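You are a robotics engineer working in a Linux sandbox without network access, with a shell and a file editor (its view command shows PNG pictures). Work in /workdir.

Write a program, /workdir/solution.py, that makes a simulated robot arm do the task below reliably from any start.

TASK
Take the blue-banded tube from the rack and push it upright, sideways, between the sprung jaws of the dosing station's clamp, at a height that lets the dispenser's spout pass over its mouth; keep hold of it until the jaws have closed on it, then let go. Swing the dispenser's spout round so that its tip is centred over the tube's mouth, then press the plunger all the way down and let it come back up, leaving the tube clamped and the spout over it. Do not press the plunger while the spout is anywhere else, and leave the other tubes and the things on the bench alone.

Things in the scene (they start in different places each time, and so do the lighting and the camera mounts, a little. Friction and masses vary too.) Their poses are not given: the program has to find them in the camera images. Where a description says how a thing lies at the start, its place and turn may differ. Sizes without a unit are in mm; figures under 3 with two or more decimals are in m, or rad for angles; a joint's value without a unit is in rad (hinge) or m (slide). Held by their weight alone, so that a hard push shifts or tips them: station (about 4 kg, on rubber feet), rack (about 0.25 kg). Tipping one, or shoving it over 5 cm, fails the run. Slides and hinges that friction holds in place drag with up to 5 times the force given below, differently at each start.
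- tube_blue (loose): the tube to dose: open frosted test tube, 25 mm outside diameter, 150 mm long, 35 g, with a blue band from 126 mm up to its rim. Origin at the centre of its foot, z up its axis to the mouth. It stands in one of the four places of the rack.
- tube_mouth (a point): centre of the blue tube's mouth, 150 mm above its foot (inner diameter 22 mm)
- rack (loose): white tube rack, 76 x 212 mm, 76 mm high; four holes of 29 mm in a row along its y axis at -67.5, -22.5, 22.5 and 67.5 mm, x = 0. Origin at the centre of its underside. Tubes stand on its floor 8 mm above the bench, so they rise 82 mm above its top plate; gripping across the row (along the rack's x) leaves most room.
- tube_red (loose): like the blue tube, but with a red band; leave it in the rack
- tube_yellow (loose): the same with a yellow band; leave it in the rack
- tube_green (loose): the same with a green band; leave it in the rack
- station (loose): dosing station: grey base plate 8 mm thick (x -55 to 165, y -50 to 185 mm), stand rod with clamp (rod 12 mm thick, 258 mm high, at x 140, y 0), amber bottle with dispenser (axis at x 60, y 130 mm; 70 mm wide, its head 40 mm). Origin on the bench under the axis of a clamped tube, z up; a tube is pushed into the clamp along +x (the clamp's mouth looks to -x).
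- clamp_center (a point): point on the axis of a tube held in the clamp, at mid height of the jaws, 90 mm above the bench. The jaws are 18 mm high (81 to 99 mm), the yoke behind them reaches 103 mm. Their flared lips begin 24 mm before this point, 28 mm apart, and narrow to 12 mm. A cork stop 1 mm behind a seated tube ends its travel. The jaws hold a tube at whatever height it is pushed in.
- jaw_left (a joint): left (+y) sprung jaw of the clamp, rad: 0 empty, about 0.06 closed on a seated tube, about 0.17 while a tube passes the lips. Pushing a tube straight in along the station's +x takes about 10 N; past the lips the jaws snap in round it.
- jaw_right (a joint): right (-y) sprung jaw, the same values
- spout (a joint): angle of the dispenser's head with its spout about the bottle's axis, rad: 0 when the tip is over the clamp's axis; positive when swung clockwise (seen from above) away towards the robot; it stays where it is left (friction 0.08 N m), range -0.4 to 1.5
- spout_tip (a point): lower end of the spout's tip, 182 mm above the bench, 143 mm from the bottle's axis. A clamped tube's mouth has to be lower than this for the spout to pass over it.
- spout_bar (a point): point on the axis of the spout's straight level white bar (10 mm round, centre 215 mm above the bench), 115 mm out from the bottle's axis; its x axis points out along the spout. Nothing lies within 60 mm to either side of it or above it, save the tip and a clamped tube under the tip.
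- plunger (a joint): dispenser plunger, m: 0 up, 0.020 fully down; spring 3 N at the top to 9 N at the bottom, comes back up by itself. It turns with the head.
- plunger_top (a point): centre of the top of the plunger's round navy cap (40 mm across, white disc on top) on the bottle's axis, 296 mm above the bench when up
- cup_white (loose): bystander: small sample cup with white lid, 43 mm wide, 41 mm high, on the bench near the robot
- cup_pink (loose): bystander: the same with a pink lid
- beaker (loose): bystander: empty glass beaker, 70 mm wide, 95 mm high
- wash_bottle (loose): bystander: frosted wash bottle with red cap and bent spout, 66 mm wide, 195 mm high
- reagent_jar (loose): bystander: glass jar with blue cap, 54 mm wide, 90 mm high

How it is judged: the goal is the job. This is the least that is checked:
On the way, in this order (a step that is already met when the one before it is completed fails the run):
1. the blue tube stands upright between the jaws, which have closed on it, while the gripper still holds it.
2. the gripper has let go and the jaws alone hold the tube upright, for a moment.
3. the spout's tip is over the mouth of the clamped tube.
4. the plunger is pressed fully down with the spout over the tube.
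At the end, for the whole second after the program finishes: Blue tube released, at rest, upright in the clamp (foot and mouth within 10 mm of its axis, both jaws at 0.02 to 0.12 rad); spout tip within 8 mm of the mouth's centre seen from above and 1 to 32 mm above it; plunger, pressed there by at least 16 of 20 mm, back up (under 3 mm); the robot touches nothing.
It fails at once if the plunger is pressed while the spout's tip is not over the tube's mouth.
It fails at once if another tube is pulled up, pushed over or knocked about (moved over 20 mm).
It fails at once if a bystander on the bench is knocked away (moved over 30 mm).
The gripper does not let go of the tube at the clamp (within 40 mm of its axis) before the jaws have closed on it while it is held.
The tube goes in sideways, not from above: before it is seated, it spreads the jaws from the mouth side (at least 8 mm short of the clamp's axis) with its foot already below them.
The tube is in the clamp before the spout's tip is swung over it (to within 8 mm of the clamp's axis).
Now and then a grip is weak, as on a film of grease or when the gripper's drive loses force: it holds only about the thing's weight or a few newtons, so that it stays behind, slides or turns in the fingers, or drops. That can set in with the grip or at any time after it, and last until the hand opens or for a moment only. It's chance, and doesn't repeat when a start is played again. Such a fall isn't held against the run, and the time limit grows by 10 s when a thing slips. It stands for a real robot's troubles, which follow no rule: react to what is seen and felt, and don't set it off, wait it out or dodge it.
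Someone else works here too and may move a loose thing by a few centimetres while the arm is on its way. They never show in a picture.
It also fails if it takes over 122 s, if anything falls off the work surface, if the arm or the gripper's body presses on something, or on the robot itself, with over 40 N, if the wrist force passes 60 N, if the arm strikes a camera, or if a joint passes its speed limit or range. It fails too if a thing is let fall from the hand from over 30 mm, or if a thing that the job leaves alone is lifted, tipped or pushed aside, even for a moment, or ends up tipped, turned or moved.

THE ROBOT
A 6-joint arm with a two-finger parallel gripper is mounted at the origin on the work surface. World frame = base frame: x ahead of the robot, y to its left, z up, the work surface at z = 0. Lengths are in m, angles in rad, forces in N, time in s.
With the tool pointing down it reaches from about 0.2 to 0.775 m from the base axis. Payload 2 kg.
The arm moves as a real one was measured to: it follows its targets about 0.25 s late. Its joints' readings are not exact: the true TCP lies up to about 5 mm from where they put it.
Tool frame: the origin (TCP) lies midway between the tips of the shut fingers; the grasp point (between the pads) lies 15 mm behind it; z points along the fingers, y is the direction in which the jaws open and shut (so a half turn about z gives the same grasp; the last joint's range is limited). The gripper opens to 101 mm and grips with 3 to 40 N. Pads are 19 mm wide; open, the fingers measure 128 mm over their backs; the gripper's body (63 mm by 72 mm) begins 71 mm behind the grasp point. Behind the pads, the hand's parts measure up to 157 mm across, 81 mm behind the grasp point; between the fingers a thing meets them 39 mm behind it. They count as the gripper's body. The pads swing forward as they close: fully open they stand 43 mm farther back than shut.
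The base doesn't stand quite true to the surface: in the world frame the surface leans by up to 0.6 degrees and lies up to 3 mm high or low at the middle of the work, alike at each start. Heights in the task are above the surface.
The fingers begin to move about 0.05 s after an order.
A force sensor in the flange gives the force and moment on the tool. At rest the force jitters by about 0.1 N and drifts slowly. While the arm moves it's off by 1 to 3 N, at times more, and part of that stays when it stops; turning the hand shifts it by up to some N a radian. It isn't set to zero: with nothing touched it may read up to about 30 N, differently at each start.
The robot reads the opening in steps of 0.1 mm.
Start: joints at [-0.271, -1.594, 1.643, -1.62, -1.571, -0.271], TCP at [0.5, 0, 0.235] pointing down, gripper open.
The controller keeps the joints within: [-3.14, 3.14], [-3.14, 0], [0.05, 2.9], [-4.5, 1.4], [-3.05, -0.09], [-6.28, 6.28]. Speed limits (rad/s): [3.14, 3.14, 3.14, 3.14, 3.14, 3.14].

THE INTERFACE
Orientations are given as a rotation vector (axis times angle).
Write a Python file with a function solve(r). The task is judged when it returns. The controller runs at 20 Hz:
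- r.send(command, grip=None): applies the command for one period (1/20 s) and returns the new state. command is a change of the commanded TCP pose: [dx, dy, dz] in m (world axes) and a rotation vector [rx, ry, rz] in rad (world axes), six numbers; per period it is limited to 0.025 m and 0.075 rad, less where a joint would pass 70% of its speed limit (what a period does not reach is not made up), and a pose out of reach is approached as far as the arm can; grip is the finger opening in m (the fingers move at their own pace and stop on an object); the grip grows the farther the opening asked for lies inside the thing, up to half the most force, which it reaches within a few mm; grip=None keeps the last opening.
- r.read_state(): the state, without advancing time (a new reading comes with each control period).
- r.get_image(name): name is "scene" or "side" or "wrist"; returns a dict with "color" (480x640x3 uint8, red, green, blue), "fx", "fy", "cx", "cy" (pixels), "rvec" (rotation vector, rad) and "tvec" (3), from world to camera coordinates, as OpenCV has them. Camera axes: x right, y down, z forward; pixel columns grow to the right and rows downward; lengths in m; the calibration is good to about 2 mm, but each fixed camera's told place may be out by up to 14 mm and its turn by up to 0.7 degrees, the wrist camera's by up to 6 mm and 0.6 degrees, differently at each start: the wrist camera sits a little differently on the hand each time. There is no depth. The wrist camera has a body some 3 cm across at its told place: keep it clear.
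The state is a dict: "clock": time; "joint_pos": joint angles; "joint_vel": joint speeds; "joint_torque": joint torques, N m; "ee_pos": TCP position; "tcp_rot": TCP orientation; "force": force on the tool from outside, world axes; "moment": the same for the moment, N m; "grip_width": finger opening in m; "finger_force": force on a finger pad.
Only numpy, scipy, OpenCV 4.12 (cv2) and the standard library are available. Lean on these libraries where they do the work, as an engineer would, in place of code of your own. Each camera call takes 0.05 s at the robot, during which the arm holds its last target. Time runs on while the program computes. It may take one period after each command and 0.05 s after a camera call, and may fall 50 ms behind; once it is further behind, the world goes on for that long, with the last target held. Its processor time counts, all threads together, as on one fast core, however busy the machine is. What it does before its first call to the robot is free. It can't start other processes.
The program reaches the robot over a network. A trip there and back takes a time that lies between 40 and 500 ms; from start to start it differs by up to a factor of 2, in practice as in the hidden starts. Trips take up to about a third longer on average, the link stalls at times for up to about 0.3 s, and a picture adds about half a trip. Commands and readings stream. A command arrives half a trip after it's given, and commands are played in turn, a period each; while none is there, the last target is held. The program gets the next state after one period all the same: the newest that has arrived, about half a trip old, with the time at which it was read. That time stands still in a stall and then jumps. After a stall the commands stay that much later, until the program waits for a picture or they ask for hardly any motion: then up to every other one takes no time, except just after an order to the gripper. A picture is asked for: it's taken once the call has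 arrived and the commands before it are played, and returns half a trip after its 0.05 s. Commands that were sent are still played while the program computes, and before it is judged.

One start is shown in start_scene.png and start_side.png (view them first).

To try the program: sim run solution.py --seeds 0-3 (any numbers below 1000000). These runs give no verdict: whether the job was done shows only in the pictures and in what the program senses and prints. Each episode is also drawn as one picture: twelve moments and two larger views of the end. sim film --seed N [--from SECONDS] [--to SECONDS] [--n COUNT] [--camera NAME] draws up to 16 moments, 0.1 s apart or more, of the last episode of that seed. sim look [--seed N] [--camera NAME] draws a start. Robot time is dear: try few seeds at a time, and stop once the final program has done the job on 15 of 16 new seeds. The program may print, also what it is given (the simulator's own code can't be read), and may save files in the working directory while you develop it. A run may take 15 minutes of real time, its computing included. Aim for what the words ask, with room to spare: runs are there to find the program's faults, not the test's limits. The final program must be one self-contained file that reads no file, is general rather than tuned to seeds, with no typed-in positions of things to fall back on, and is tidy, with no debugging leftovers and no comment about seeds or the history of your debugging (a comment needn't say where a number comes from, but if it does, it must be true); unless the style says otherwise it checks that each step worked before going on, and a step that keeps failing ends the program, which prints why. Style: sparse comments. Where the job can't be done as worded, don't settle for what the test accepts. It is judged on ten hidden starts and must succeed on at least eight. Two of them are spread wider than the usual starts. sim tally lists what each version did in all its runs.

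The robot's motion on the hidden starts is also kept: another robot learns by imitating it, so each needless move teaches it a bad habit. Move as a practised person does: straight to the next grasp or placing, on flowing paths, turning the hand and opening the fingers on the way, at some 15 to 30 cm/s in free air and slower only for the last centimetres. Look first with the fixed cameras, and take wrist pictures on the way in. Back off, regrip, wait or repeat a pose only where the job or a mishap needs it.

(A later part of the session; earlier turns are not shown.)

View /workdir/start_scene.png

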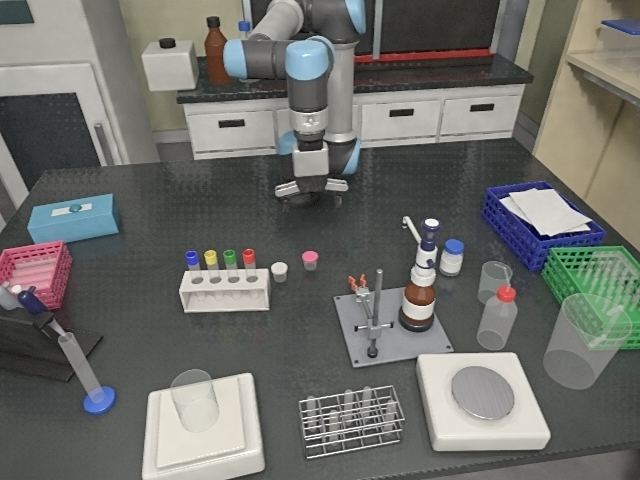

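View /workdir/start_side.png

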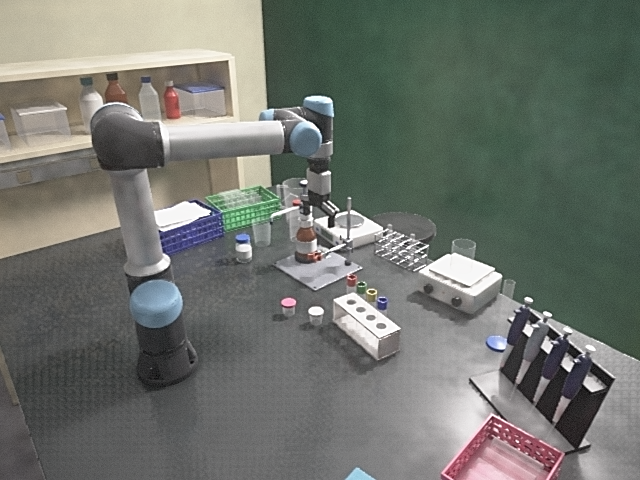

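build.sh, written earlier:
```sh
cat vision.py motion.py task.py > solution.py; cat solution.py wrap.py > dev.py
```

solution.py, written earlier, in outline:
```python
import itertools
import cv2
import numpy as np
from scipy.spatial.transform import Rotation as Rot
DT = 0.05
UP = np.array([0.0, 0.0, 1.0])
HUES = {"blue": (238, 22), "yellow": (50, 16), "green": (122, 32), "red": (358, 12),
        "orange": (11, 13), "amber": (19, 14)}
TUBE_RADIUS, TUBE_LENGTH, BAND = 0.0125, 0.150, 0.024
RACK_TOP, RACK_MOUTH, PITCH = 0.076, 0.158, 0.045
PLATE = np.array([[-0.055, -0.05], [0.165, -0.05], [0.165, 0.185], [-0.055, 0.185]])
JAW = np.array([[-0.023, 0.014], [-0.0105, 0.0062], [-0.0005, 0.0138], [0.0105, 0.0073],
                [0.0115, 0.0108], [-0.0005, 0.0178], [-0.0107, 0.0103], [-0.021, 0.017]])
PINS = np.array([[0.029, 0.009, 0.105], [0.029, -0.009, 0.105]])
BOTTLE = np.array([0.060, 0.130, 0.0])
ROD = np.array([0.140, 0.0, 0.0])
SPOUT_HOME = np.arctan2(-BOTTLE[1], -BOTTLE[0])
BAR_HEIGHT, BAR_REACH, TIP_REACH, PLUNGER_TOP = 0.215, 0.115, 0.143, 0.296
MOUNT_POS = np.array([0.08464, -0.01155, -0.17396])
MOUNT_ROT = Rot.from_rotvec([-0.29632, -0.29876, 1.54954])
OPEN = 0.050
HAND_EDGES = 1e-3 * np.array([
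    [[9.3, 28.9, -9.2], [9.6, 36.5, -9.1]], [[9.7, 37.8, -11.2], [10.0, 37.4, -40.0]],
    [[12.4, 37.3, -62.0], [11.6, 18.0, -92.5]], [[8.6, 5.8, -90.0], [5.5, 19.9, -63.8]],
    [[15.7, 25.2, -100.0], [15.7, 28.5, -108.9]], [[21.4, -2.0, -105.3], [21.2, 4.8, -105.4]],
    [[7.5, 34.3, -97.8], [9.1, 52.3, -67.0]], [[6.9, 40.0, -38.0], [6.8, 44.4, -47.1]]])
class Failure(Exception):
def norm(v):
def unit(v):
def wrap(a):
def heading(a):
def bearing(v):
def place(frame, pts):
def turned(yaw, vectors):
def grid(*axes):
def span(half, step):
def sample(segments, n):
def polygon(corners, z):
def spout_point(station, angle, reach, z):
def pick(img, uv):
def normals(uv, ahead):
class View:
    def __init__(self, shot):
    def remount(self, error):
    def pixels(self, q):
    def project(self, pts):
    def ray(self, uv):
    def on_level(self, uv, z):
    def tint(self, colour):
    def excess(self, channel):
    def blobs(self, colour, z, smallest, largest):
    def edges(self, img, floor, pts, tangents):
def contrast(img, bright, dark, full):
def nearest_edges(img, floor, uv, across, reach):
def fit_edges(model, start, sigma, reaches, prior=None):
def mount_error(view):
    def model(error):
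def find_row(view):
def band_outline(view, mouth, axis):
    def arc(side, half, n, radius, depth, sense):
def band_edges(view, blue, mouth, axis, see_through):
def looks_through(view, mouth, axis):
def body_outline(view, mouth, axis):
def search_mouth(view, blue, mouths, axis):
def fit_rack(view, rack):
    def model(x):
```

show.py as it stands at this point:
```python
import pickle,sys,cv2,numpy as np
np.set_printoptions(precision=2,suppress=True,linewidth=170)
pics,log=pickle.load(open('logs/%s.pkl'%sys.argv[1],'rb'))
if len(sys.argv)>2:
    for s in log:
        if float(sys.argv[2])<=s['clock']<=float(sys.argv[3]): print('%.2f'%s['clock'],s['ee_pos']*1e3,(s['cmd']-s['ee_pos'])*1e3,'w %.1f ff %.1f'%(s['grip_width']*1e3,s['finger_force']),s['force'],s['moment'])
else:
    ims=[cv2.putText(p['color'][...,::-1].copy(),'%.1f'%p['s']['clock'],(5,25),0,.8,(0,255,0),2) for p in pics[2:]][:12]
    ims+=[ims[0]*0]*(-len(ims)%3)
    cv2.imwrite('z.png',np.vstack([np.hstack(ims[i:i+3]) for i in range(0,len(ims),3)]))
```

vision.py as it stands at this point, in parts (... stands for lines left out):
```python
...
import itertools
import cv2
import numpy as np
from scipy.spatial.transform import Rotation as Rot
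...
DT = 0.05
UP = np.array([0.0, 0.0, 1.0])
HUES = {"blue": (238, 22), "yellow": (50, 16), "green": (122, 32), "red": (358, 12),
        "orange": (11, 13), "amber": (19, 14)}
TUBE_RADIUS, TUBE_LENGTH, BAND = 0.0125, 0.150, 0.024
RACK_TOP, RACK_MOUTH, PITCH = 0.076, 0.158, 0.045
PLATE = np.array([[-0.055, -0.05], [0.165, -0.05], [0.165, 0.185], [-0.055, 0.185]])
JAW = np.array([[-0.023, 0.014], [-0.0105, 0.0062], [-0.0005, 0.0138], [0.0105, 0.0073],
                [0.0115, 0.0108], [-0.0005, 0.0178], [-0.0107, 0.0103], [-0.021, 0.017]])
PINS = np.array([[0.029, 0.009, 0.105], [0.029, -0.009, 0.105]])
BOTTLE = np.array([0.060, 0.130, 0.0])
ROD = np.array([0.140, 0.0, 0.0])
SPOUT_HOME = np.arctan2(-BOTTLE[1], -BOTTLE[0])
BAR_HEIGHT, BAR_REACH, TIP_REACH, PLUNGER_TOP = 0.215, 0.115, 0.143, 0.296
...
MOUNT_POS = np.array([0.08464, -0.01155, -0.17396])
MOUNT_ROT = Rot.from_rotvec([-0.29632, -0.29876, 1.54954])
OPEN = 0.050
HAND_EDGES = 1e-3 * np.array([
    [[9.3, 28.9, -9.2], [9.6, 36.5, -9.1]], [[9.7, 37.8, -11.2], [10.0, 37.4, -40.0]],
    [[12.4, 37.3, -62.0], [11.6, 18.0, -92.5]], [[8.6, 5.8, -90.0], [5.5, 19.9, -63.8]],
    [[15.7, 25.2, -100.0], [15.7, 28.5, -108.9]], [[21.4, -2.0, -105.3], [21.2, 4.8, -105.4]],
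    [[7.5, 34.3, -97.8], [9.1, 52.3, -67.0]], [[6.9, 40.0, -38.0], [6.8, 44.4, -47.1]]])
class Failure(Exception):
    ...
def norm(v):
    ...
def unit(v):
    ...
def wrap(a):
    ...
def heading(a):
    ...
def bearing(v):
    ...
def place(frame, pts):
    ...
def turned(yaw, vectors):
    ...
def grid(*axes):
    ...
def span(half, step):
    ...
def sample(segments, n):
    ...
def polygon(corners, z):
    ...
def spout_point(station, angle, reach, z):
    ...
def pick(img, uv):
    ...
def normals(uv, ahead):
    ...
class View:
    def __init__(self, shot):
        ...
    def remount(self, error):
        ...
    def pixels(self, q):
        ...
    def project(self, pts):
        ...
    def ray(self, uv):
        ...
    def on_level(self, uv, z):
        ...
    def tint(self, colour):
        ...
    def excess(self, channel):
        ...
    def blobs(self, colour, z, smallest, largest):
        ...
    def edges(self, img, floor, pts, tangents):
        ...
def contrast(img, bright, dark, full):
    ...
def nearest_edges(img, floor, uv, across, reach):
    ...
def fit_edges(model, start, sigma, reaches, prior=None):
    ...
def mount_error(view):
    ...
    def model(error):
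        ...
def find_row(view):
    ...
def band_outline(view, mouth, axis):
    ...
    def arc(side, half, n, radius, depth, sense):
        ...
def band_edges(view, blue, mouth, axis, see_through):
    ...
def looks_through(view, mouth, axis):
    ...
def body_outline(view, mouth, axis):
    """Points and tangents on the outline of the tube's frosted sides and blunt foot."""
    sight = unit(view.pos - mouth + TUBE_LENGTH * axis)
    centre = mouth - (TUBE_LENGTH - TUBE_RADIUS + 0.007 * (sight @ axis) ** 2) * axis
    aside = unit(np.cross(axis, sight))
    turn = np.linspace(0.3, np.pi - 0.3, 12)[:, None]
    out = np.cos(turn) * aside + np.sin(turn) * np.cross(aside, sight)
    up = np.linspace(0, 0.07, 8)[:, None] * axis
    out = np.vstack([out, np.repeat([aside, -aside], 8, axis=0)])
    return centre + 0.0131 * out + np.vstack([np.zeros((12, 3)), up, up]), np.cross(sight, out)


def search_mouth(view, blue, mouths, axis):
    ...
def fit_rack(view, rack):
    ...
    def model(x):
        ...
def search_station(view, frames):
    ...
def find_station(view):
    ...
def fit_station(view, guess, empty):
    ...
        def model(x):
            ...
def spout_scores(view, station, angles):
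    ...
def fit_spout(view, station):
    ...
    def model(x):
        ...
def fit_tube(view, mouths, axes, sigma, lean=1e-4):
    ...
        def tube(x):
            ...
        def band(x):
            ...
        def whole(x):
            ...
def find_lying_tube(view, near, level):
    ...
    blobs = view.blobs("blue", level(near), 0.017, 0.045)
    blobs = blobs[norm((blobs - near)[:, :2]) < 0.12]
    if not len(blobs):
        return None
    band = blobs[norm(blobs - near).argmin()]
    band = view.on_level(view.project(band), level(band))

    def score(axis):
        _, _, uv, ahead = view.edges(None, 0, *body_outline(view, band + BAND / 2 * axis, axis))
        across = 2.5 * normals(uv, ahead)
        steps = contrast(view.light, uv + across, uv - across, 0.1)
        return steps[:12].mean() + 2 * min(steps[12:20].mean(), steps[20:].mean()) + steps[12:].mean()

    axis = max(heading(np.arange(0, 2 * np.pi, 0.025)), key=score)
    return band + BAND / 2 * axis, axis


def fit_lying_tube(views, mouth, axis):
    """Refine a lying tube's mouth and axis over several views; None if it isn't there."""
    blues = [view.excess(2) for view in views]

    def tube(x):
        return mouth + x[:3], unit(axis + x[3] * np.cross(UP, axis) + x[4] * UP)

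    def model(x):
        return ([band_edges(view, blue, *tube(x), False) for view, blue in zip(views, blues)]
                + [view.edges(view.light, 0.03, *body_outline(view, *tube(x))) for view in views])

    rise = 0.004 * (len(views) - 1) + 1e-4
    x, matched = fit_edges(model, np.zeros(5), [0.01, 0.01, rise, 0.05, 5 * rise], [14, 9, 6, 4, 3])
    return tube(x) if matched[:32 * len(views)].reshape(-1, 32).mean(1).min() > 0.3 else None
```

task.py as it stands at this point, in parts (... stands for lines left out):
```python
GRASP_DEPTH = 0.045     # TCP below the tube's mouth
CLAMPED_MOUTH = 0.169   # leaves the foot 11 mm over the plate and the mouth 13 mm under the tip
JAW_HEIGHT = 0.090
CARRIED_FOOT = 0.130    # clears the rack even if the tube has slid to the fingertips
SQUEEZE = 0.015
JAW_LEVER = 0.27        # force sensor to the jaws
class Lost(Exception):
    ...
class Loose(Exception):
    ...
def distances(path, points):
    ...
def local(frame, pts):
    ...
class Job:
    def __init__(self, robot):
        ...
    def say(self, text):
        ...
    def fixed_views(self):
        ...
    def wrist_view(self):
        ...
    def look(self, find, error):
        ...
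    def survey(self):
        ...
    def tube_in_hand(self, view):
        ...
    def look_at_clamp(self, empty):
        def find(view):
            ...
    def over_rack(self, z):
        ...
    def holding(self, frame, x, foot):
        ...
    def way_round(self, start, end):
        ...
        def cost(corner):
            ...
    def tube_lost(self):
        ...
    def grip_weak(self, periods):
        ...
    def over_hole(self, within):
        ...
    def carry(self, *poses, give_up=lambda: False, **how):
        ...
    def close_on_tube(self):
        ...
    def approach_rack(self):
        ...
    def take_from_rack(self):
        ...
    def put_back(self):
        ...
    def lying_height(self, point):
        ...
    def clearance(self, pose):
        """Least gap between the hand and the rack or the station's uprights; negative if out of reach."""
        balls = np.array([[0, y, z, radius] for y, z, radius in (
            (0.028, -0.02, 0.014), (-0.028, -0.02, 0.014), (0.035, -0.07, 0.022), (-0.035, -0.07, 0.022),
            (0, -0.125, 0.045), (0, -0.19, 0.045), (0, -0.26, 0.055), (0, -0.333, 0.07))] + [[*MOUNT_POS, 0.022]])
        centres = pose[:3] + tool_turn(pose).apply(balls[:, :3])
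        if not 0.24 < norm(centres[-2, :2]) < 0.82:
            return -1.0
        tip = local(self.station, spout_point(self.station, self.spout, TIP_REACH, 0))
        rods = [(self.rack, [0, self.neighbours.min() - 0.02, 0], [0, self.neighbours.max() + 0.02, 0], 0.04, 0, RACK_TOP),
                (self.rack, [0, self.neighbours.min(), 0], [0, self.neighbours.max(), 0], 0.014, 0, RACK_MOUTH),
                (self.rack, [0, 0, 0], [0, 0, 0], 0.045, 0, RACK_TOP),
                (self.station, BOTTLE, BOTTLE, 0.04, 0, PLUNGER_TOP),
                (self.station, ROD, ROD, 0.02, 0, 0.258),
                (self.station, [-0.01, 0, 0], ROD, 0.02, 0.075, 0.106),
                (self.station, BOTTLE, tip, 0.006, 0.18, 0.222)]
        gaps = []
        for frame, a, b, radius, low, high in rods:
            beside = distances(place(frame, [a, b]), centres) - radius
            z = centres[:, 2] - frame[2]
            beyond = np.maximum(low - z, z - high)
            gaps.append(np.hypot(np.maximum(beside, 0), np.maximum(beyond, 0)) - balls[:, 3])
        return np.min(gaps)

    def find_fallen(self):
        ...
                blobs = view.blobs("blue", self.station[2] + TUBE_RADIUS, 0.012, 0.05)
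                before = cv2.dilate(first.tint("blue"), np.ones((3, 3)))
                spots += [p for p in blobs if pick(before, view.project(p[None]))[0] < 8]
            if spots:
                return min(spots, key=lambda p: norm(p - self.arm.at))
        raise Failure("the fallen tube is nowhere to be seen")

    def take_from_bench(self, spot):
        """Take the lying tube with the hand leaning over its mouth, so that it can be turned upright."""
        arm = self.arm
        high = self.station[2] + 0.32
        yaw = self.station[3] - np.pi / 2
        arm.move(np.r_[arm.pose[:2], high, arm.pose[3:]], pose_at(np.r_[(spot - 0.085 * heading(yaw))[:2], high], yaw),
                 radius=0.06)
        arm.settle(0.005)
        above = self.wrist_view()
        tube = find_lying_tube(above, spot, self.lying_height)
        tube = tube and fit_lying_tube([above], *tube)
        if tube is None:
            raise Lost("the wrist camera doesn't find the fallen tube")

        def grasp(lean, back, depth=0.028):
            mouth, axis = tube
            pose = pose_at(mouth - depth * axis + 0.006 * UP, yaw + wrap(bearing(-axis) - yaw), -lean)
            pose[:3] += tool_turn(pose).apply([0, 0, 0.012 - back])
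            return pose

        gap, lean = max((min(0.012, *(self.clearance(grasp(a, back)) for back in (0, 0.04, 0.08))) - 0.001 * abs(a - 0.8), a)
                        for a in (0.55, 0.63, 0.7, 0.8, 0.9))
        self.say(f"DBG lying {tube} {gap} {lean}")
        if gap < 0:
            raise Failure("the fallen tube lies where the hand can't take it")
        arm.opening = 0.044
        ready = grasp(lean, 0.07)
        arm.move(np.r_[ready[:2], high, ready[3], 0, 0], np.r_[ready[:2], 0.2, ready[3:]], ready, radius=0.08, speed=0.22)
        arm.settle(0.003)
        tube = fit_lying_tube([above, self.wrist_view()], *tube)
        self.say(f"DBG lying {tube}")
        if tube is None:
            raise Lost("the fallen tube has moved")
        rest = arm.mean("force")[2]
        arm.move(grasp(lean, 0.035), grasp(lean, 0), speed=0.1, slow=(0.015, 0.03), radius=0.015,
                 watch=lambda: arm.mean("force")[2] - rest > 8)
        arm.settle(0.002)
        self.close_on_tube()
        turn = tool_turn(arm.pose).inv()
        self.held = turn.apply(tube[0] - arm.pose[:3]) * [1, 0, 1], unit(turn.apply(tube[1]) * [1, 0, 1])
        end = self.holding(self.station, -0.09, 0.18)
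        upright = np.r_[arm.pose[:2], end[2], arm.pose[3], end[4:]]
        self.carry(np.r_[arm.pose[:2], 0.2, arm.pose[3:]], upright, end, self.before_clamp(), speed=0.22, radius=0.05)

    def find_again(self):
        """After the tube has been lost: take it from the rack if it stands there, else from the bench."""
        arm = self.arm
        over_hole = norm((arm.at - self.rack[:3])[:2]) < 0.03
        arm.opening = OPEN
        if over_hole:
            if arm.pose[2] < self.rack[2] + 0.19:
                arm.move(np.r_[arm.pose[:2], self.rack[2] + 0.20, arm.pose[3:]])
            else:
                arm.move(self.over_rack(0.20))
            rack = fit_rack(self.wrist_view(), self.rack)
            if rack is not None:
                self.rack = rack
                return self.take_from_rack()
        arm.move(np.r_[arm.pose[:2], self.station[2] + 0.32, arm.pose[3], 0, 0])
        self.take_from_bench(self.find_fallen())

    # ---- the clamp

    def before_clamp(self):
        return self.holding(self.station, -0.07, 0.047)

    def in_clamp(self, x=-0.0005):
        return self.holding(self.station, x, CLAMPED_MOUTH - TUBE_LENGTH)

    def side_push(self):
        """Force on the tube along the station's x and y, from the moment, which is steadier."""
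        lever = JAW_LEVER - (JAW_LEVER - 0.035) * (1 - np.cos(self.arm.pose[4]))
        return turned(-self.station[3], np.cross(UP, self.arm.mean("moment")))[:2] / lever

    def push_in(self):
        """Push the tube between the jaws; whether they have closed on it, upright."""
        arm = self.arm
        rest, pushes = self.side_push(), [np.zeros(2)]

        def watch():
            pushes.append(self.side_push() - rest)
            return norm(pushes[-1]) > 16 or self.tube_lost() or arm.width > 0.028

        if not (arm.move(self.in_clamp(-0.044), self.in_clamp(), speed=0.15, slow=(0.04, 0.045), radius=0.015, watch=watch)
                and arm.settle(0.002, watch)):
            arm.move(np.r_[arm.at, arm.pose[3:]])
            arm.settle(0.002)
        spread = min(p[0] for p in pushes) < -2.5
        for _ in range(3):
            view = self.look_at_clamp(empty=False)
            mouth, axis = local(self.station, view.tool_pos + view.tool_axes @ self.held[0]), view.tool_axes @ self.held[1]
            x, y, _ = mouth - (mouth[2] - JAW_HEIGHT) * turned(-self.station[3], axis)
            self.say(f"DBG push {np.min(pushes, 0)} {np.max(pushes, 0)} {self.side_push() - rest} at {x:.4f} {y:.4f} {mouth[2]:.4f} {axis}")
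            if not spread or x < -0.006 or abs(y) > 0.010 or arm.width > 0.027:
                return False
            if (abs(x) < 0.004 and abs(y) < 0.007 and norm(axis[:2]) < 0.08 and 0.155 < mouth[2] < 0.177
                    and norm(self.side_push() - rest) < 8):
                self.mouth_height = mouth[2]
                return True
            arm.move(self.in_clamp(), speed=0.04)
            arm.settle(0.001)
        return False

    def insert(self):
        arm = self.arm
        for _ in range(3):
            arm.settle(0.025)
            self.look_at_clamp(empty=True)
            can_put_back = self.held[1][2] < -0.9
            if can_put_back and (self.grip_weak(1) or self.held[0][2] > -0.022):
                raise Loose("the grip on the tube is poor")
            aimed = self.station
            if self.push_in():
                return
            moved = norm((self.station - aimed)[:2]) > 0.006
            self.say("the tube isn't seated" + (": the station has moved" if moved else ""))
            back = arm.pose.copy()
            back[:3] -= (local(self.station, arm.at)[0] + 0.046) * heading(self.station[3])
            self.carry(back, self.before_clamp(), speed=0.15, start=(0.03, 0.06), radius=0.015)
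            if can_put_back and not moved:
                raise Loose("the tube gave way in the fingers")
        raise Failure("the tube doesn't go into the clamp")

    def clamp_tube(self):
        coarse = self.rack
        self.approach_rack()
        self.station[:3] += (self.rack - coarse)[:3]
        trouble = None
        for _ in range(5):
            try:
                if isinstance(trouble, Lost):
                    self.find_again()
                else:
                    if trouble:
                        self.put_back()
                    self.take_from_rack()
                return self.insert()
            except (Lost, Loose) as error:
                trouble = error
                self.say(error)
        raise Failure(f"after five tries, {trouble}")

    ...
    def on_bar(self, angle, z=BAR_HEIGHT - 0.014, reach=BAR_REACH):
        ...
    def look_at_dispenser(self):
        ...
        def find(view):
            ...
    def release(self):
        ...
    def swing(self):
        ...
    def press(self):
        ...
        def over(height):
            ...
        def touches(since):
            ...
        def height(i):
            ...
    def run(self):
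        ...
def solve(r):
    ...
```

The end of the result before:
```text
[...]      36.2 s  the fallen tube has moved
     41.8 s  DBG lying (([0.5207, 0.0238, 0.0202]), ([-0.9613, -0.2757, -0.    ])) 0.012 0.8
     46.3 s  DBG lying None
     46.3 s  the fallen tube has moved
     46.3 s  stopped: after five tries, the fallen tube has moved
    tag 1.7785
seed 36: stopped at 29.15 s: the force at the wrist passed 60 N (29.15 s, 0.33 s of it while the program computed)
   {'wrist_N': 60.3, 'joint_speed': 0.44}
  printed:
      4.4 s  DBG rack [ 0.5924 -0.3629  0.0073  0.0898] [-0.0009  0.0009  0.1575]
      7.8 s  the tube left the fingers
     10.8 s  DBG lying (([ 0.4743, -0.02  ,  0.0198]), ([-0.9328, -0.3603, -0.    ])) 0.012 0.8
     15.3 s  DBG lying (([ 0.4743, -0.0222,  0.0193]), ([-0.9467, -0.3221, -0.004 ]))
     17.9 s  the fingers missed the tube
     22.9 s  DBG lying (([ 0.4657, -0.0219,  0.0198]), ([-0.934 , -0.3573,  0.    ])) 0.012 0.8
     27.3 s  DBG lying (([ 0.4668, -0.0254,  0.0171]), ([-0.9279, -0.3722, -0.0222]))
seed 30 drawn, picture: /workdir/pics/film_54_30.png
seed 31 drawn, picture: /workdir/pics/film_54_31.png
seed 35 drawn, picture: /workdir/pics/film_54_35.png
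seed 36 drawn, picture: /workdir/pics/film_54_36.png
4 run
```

```bash
cd /workdir; cat > sh2.py <<'E'
import pickle,sys,cv2,numpy as np
ims=[]
for a in sys.argv[1:]:
    tag,ts=a.split(':');pics,log=pickle.load(open('logs/%s.pkl'%tag,'rb'))
    for t in ts.split(','):
        p=min([p for p in pics if p['name']=='wrist'],key=lambda p:abs(p['s']['clock']-float(t)))
        ims.append(cv2.putText(p['color'][...,::-1].copy(),tag+' %.1f'%p['s']['clock'],(5,25),0,.8,(0,255,0),2))
ims+=[ims[0]*0]*(-len(ims)%3)
cv2.imwrite('z.png',np.vstack([np.hstack(ims[i:i+3]) for i in range(0,len(ims),3)]))
E
python3 sh2.py 1.7531:11.6,15.5,23.9,26.5,29.1,33 1.7785:11.4,16.1; sim film --seed 36 --from 15.5 --to 29 --n 12 --camera wrist
```

View /workdir/z.png

View /workdir/pics/film_54_36.png

```text
picture: /workdir/pics/part_0_36.png
```

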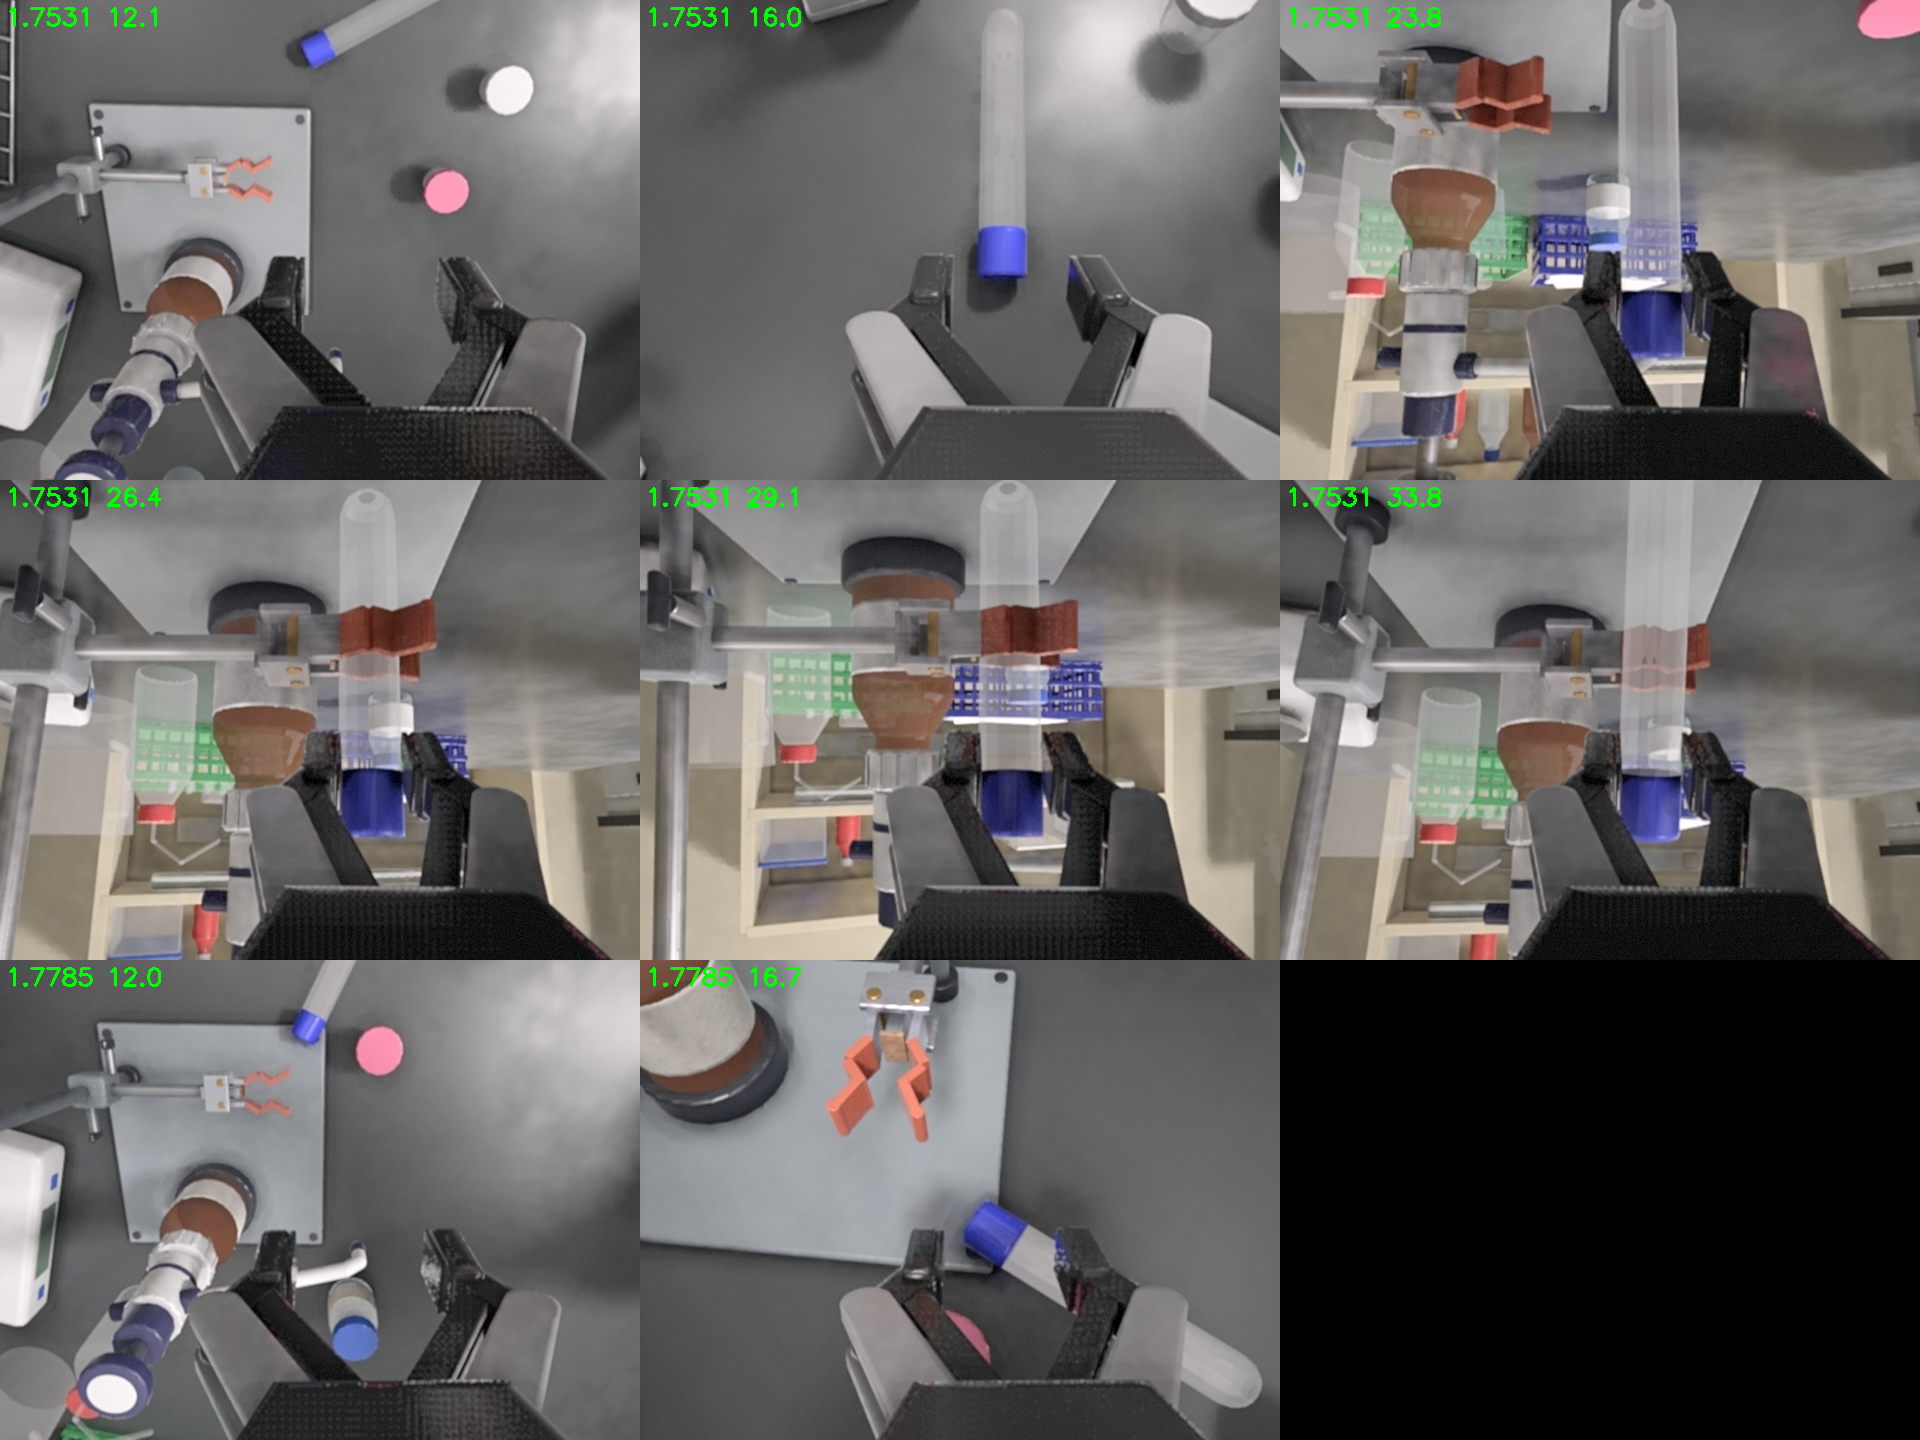

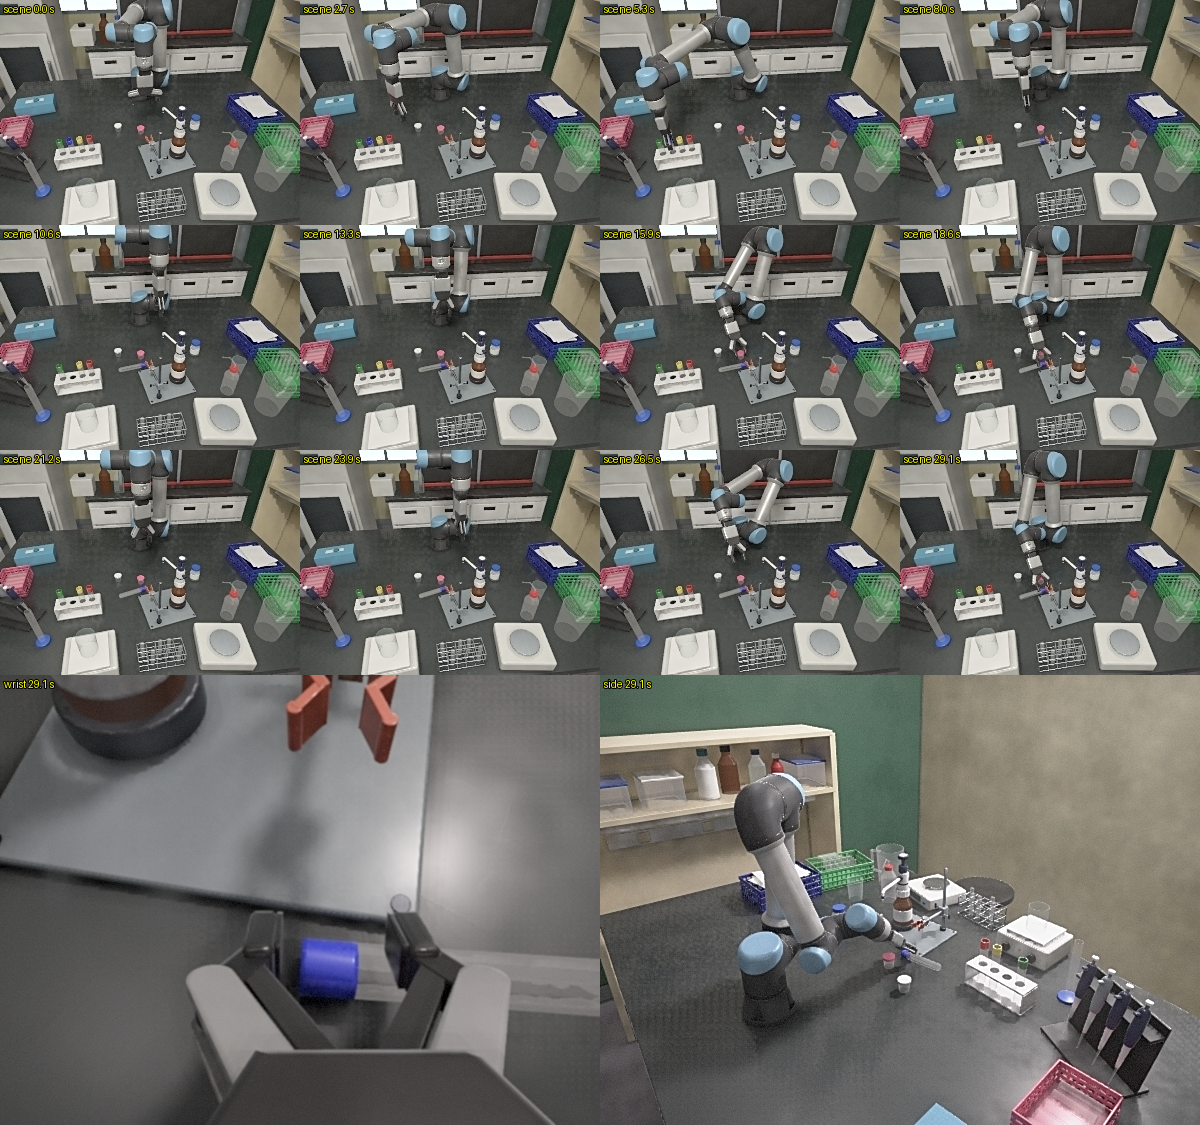

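```bash
cd /workdir; python3 - <<'E'
s=open('vision.py').read()
s=s.replace("up = np.linspace(0, 0.07, 8)","up = np.linspace(0.005, 0.10, 8)")
a=s.index("    def score(axis):");b=s.index("def fit_lying_tube")
s=s[:a]+'''    axes = heading(np.arange(0, 2 * np.pi, 0.02))
    line = band - np.linspace(0.016, 0.125, 22)[:, None] * axes[:, None]
    aside = unit(np.cross(axes[:, None], view.pos - line))
    steps = np.array([[contrast(view.light, view.project(line + (side * 0.010 + shift) * aside),
                                view.project(line + (side * 0.016 + shift) * aside), 0.12).mean(1)
                       for side in (1, -1)] for shift in (-0.002, 0, 0.002)])
    axis = axes[steps.min(1).max(0).argmax()]
    return band + BAND / 2 * axis, axis


'''+s[b:]
s=s.replace('''    rise = 0.004 * (len(views) - 1) + 1e-4
    x, matched = fit_edges(model, np.zeros(5), [0.01, 0.01, rise, 0.05, 5 * rise], [14, 9, 6, 4, 3])
    return tube(x) if matched[:32 * len(views)].reshape(-1, 32).mean(1).min() > 0.3 else None''','''    rise = 0.002 * (len(views) - 1) + 1e-4
    x, matched = fit_edges(model, np.zeros(5), [0.01, 0.01, rise, 0.05, 10 * rise], [14, 9, 6, 4, 3])
    bands, bodies = (part.reshape(len(views), -1) for part in np.split(matched, [32 * len(views)]))
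    return tube(x) if bands.mean(1).min() > 0.3 and bodies[:, 12:].mean(1).min() > 0.35 else None''')
open('vision.py','w').write(s)

s=open('task.py').read()
a=s.index("    def take_from_bench");b=s.index("    def find_again")
s=s[:a]+'''    def take_from_bench(self, spot):
        """Take the lying tube with the hand leaning over its mouth, so that it can be turned upright."""
        arm = self.arm
        high, yaw = self.station[2] + 0.33, self.station[3] - np.pi / 2
        arm.move(pose_at(np.r_[spot[:2], high], yaw))
        arm.settle(0.005)

        def find(view):
            tube = find_lying_tube(view, spot, self.lying_height)
            tube = tube and fit_lying_tube([view], *tube)
            return tube and (view, tube)

        above, tube = self.look(find, Lost("the wrist camera doesn't find the fallen tube"))

        def grasp(lean, depth, back):
            mouth, axis = tube
            point = mouth - depth * axis
            point[2] = max(point[2], self.lying_height(point)) + 0.007
            pose = pose_at(point, yaw + wrap(bearing(-axis) - yaw), -lean)
            pose[:3] += tool_turn(pose).apply([0, 0, 0.012 - back])
            return pose

        def room(way):
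            gap = min(self.clearance(grasp(*way, back)) for back in (0, 0.04, 0.08))
            return min(gap, 0.012) - 0.005 * abs(way[0] - 0.8) - 0.1 * abs(way[1] - 0.028)

        way = max(grid([0.55, 0.63, 0.7, 0.8], [0.018, 0.028, 0.038]), key=room)
        self.say(f"DBG lying {tube} {room(way)} {way}")
        if room(way) < 0:
            raise Failure("the fallen tube lies where the hand can't take it")
        arm.opening = 0.04
        ready = grasp(*way, 0.07)
        arm.move(np.r_[ready[:2], high, ready[3], 0, 0], np.r_[ready[:2], 0.2, ready[3:]], ready, radius=0.08, speed=0.22)
        arm.settle(0.003)
        tube = fit_lying_tube([above, self.wrist_view()], *tube)
        self.say(f"DBG lying {tube}")
        if tube is None or room(way) < -0.003:
            raise Lost("the fallen tube has moved")
        rest = arm.mean("force")[2]
        if not arm.move(grasp(*way, 0.035), grasp(*way, 0), speed=0.1, slow=(0.012, 0.012), radius=0.015,
                        watch=lambda: arm.mean("force")[2] - rest > 5):
            arm.move(np.r_[arm.at + 0.001 * UP, arm.pose[3:]])
        arm.settle(0.002)
        self.close_on_tube()
        turn = tool_turn(arm.pose).inv()
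        self.held = turn.apply(tube[0] - arm.pose[:3]) * [1, 0, 1], unit(turn.apply(tube[1]) * [1, 0, 1])
        end = self.before_clamp()
        self.carry(np.r_[arm.pose[:2], 0.2, arm.pose[3:]], np.r_[arm.pose[:2], high, arm.pose[3], 0, 0],
                   np.r_[end[:2], high, end[3:]], end, speed=0.22, radius=0.06)

'''+s[b:]
s=s.replace('''        return np.min(gaps)
''','''        tips = pose[:3] + tool_turn(pose).apply(grid([-0.0095, 0.0095], [-0.033, -0.013, 0.013, 0.033], [-0.002]))
        floor = min(tip[2] - self.lying_height(tip) + TUBE_RADIUS for tip in tips)
        return min(np.min(gaps), 4 * floor)
''').replace("        tip = local(self.station, spout","        spout = local(self.station, spout").replace("BOTTLE, tip, 0.006","BOTTLE, spout, 0.006")
s=s.replace('''    def before_clamp(self):
        return self.holding(self.station, -0.07, 0.047)
''','''    def askew(self):
        """Whether the tube is held at such an angle that the hand must lean far to stand it up."""
        return self.held[1][2] > -0.9

    def before_clamp(self):
        if self.askew():
            return pose_at(place(self.station, [-0.07, 0, 0.165]), self.station[3] - np.pi / 2)
        return self.holding(self.station, -0.07, 0.047)
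''')
a=s.index("    def push_in");b=s.index("    def clamp_tube")
s=s[:a]+'''    def push_in(self):
        """Push the tube between the jaws; whether they have closed on it, upright."""
        arm = self.arm
        if self.askew():
            self.carry(self.holding(self.station, -0.06, 0.047), speed=0.2)
            arm.settle(0.002)
        rest, pushes = self.side_push(), [np.zeros(2)]

        def watch():
            pushes.append(self.side_push() - rest)
            return norm(pushes[-1]) > 16 or self.tube_lost() or arm.width > 0.028

        if not (arm.move(self.in_clamp(-0.044), self.in_clamp(), speed=0.15, slow=(0.04, 0.045), radius=0.015, watch=watch)
                and arm.settle(0.002, watch)):
            arm.move(np.r_[arm.at, arm.pose[3:]])
            arm.settle(0.002)
        along = np.array(pushes)[:, 0]
        spread = np.flatnonzero(along < -2.5)
        self.mouth_height = CLAMPED_MOUTH
        self.say(f"DBG push {np.min(pushes, 0)} {np.max(pushes, 0)} {pushes[-1]}")
        if self.askew():    # the camera sees little from there: go by the jaws' snap
            return len(spread) and along[spread[0]:].max() > 0.5 and norm(pushes[-1]) < 12 and 0.020 < arm.width < 0.027
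        for _ in range(3):
            view = self.look_at_clamp(empty=False)
            mouth, axis = local(self.station, view.tool_pos + view.tool_axes @ self.held[0]), view.tool_axes @ self.held[1]
            x, y, _ = mouth - (mouth[2] - JAW_HEIGHT) * turned(-self.station[3], axis)
            self.say(f"DBG at {x:.4f} {y:.4f} {mouth[2]:.4f} {axis} {self.side_push() - rest}")
            if not len(spread) or x < -0.006 or abs(y) > 0.010 or arm.width > 0.027:
                return False
            if (abs(x) < 0.004 and abs(y) < 0.007 and norm(axis[:2]) < 0.08 and 0.155 < mouth[2] < 0.177
                    and norm(self.side_push() - rest) < 8):
                self.mouth_height = mouth[2]
                return True
            arm.move(self.in_clamp(), speed=0.04)
            arm.settle(0.001)
        return False

    def insert(self):
        arm = self.arm
        for _ in range(3):
            arm.settle(0.025)
            self.look_at_clamp(empty=True)
            if not self.askew() and (self.grip_weak(1) or self.held[0][2] > -0.022):
                raise Loose("the grip on the tube is poor")
            aimed = self.station
            if self.push_in():
                return
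            moved = norm((self.station - aimed)[:2]) > 0.006
            self.say("the tube isn't seated" + (": the station has moved" if moved else ""))
            back = arm.pose.copy()
            back[:3] -= (local(self.station, arm.at)[0] + 0.05) * heading(self.station[3])
            self.carry(back, self.before_clamp(), speed=0.15, start=(0.03, 0.06), radius=0.015)
            if not self.askew() and not moved:
                raise Loose("the tube gave way in the fingers")
        raise Failure("the tube doesn't go into the clamp")

'''+s[b:]
s=s.replace('''        arm.move(np.r_[arm.pose[:2], self.station[2] + 0.32, arm.pose[3], 0, 0])''','''        high = self.station[2] + 0.33
        arm.move(np.r_[arm.pose[:2], max(arm.pose[2], 0.2), arm.pose[3:]], np.r_[arm.pose[:2], high, arm.pose[3], 0, 0])''')
open('task.py','w').write(s)
E
sh build.sh; cat > t17.py <<'E'
import pickle
from solution import *
np.set_printoptions(precision=3,suppress=True)
for tag,t,near in (('1.7785',12,[.52,.02,.02]),('1.7785',22,[.52,.02,.02]),('1.7531',12.1,[.58,-.1,.02])):
    pics,log=pickle.load(open('logs/%s.pkl'%tag,'rb'));W=[p for p in pics if p['name']=='wrist'];e=mount_error(View(W[0]))
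    v=View(min(W,key=lambda p:abs(p['s']['clock']-t)));v.remount(e)
    tb=find_lying_tube(v,np.array(near),lambda p:.02);print(tb,fit_lying_tube([v],*tb))
E
python3 t17.py;  sim run devf.py --seeds 30,31,36 | sed 's/array//g;s/peaks (.*limit)://'
```

```text
(array([0.533, 0.037, 0.02 ]), array([0.306, 0.952, 0.   ])) (array([0.533, 0.036, 0.02 ]), array([ 0.28,  0.96, -0.  ]))
(array([0.534, 0.036, 0.02 ]), array([0.362, 0.932, 0.   ])) (array([0.533, 0.036, 0.02 ]), array([ 0.283,  0.959, -0.   ]))
(array([ 0.584, -0.105,  0.02 ]), array([0.765, 0.644, 0.   ])) (array([ 0.583, -0.105,  0.02 ]), array([ 0.711,  0.703, -0.   ]))
seed 30: ran (46.02 s, 0.34 s of it while the program computed)
   {'wrist_N': 18.63, 'joint_speed': 0.49}
  printed:
      3.8 s  DBG rack [ 0.6584 -0.22    0.0067  0.2842] [-0.0013  0.0016  0.157 ]
      6.8 s  the tube left the fingers
      9.4 s  DBG lying (([0.3862, 0.0035, 0.0192]), ([-0.808 ,  0.5891, -0.    ])) 0.0115 [0.7   0.028]
     12.9 s  DBG lying (([0.3855, 0.0035, 0.0181]), ([-0.8093,  0.5874,  0.0014]))
     15.6 s  the fingers missed the tube
     19.5 s  DBG lying (([0.3862, 0.0036, 0.0192]), ([-0.8034,  0.5954, -0.    ])) 0.0115 [0.7   0.028]
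     23.0 s  DBG lying (([0.3855, 0.0034, 0.0181]), ([-0.8084,  0.5887,  0.0023]))
     30.2 s  DBG [0.5197 0.0468 0.0058 0.0119] held (([-0.0276,  0.0007, -0.0214]), ([-0.759 ,  0.    , -0.6511])) ff 17.7
     33.8 s  DBG push [-7.4982 -0.8418] [3.2737 0.9165] [ 3.2737 -0.0864]
     36.3 s  DBG [0.5173 0.0468 0.0059 0.0059] 1.1300616069016611 [ 0.0033 -0.0023  0.1649]
     40.3 s  DBG [0.5196 0.0471 0.006  0.0096] 0.0032420566805161383 [-0.0012  0.0021  0.1666]
     40.3 s  the tip is 1.9 mm from the mouth's centre
     42.2 s  DBG contact -0.0025497280423548707
     44.5 s  the plunger went down 19 mm
     44.5 s  done
    tag 1.7649
seed 31: ran (40.66 s, 0.35 s of it while the program computed)
   {'wrist_N': 22.12, 'joint_speed': 0.46}; upsets: ['station was moved 18 mm at 14.8 s']
  printed:
      5.3 s  DBG rack [ 0.4402 -0.4293  0.0082 -0.4612] [-0.0016  0.0005  0.1575]
      8.7 s  the tube left the fingers
     11.8 s  DBG lying (([ 0.582 , -0.1051,  0.0207]), ([ 0.7139,  0.7002, -0.    ])) 0.009750000000000002 [0.55  0.038]
     15.7 s  DBG lying (([ 0.5808, -0.1048,  0.02  ]), ([0.7111, 0.703 , 0.011 ]))
     23.5 s  DBG [0.6042 0.0228 0.0082 0.2866] held (([-0.039 ,  0.0008, -0.0209]), ([-0.8674, -0.    , -0.4976])) ff 17.7
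     27.6 s  DBG push [-7.7973 -0.8573] [3.124 0.22 ] [ 3.124  -0.3369]
     30.1 s  DBG [0.6041 0.024  0.0082 0.2882] 1.0184332626741706 [ 0.0033 -0.002   0.1635]
     34.0 s  DBG [0.6046 0.0229 0.0081 0.2862] 0.01907805279285683 [-0.0013  0.0025  0.1676]
     34.0 s  the tip is 1.6 mm from the mouth's centre
     36.2 s  DBG contact -0.003732873401848913
     39.0 s  the plunger went down 20 mm
     39.0 s  done
    tag 1.7531
seed 36: ran (12.12 s, 0.29 s of it while the program computed)
   {'wrist_N': 2.18, 'joint_speed': 0.2}
  printed:
      4.4 s  DBG rack [ 0.5924 -0.3629  0.0073  0.0898] [-0.0009  0.0009  0.1575]
      7.8 s  the tube left the fingers
     10.2 s  DBG lying (([ 0.4824, -0.0042,  0.0198]), ([-0.1796,  0.9837,  0.    ])) -0.013031397215759917 [0.8   0.018]
     10.2 s  stopped: the fallen tube lies where the hand can't take it
    tag 1.7475
seed 30 drawn, picture: /workdir/pics/film_57_30.png
seed 31 drawn, picture: /workdir/pics/film_57_31.png
seed 36 drawn, picture: /workdir/pics/film_57_36.png
3 run
```

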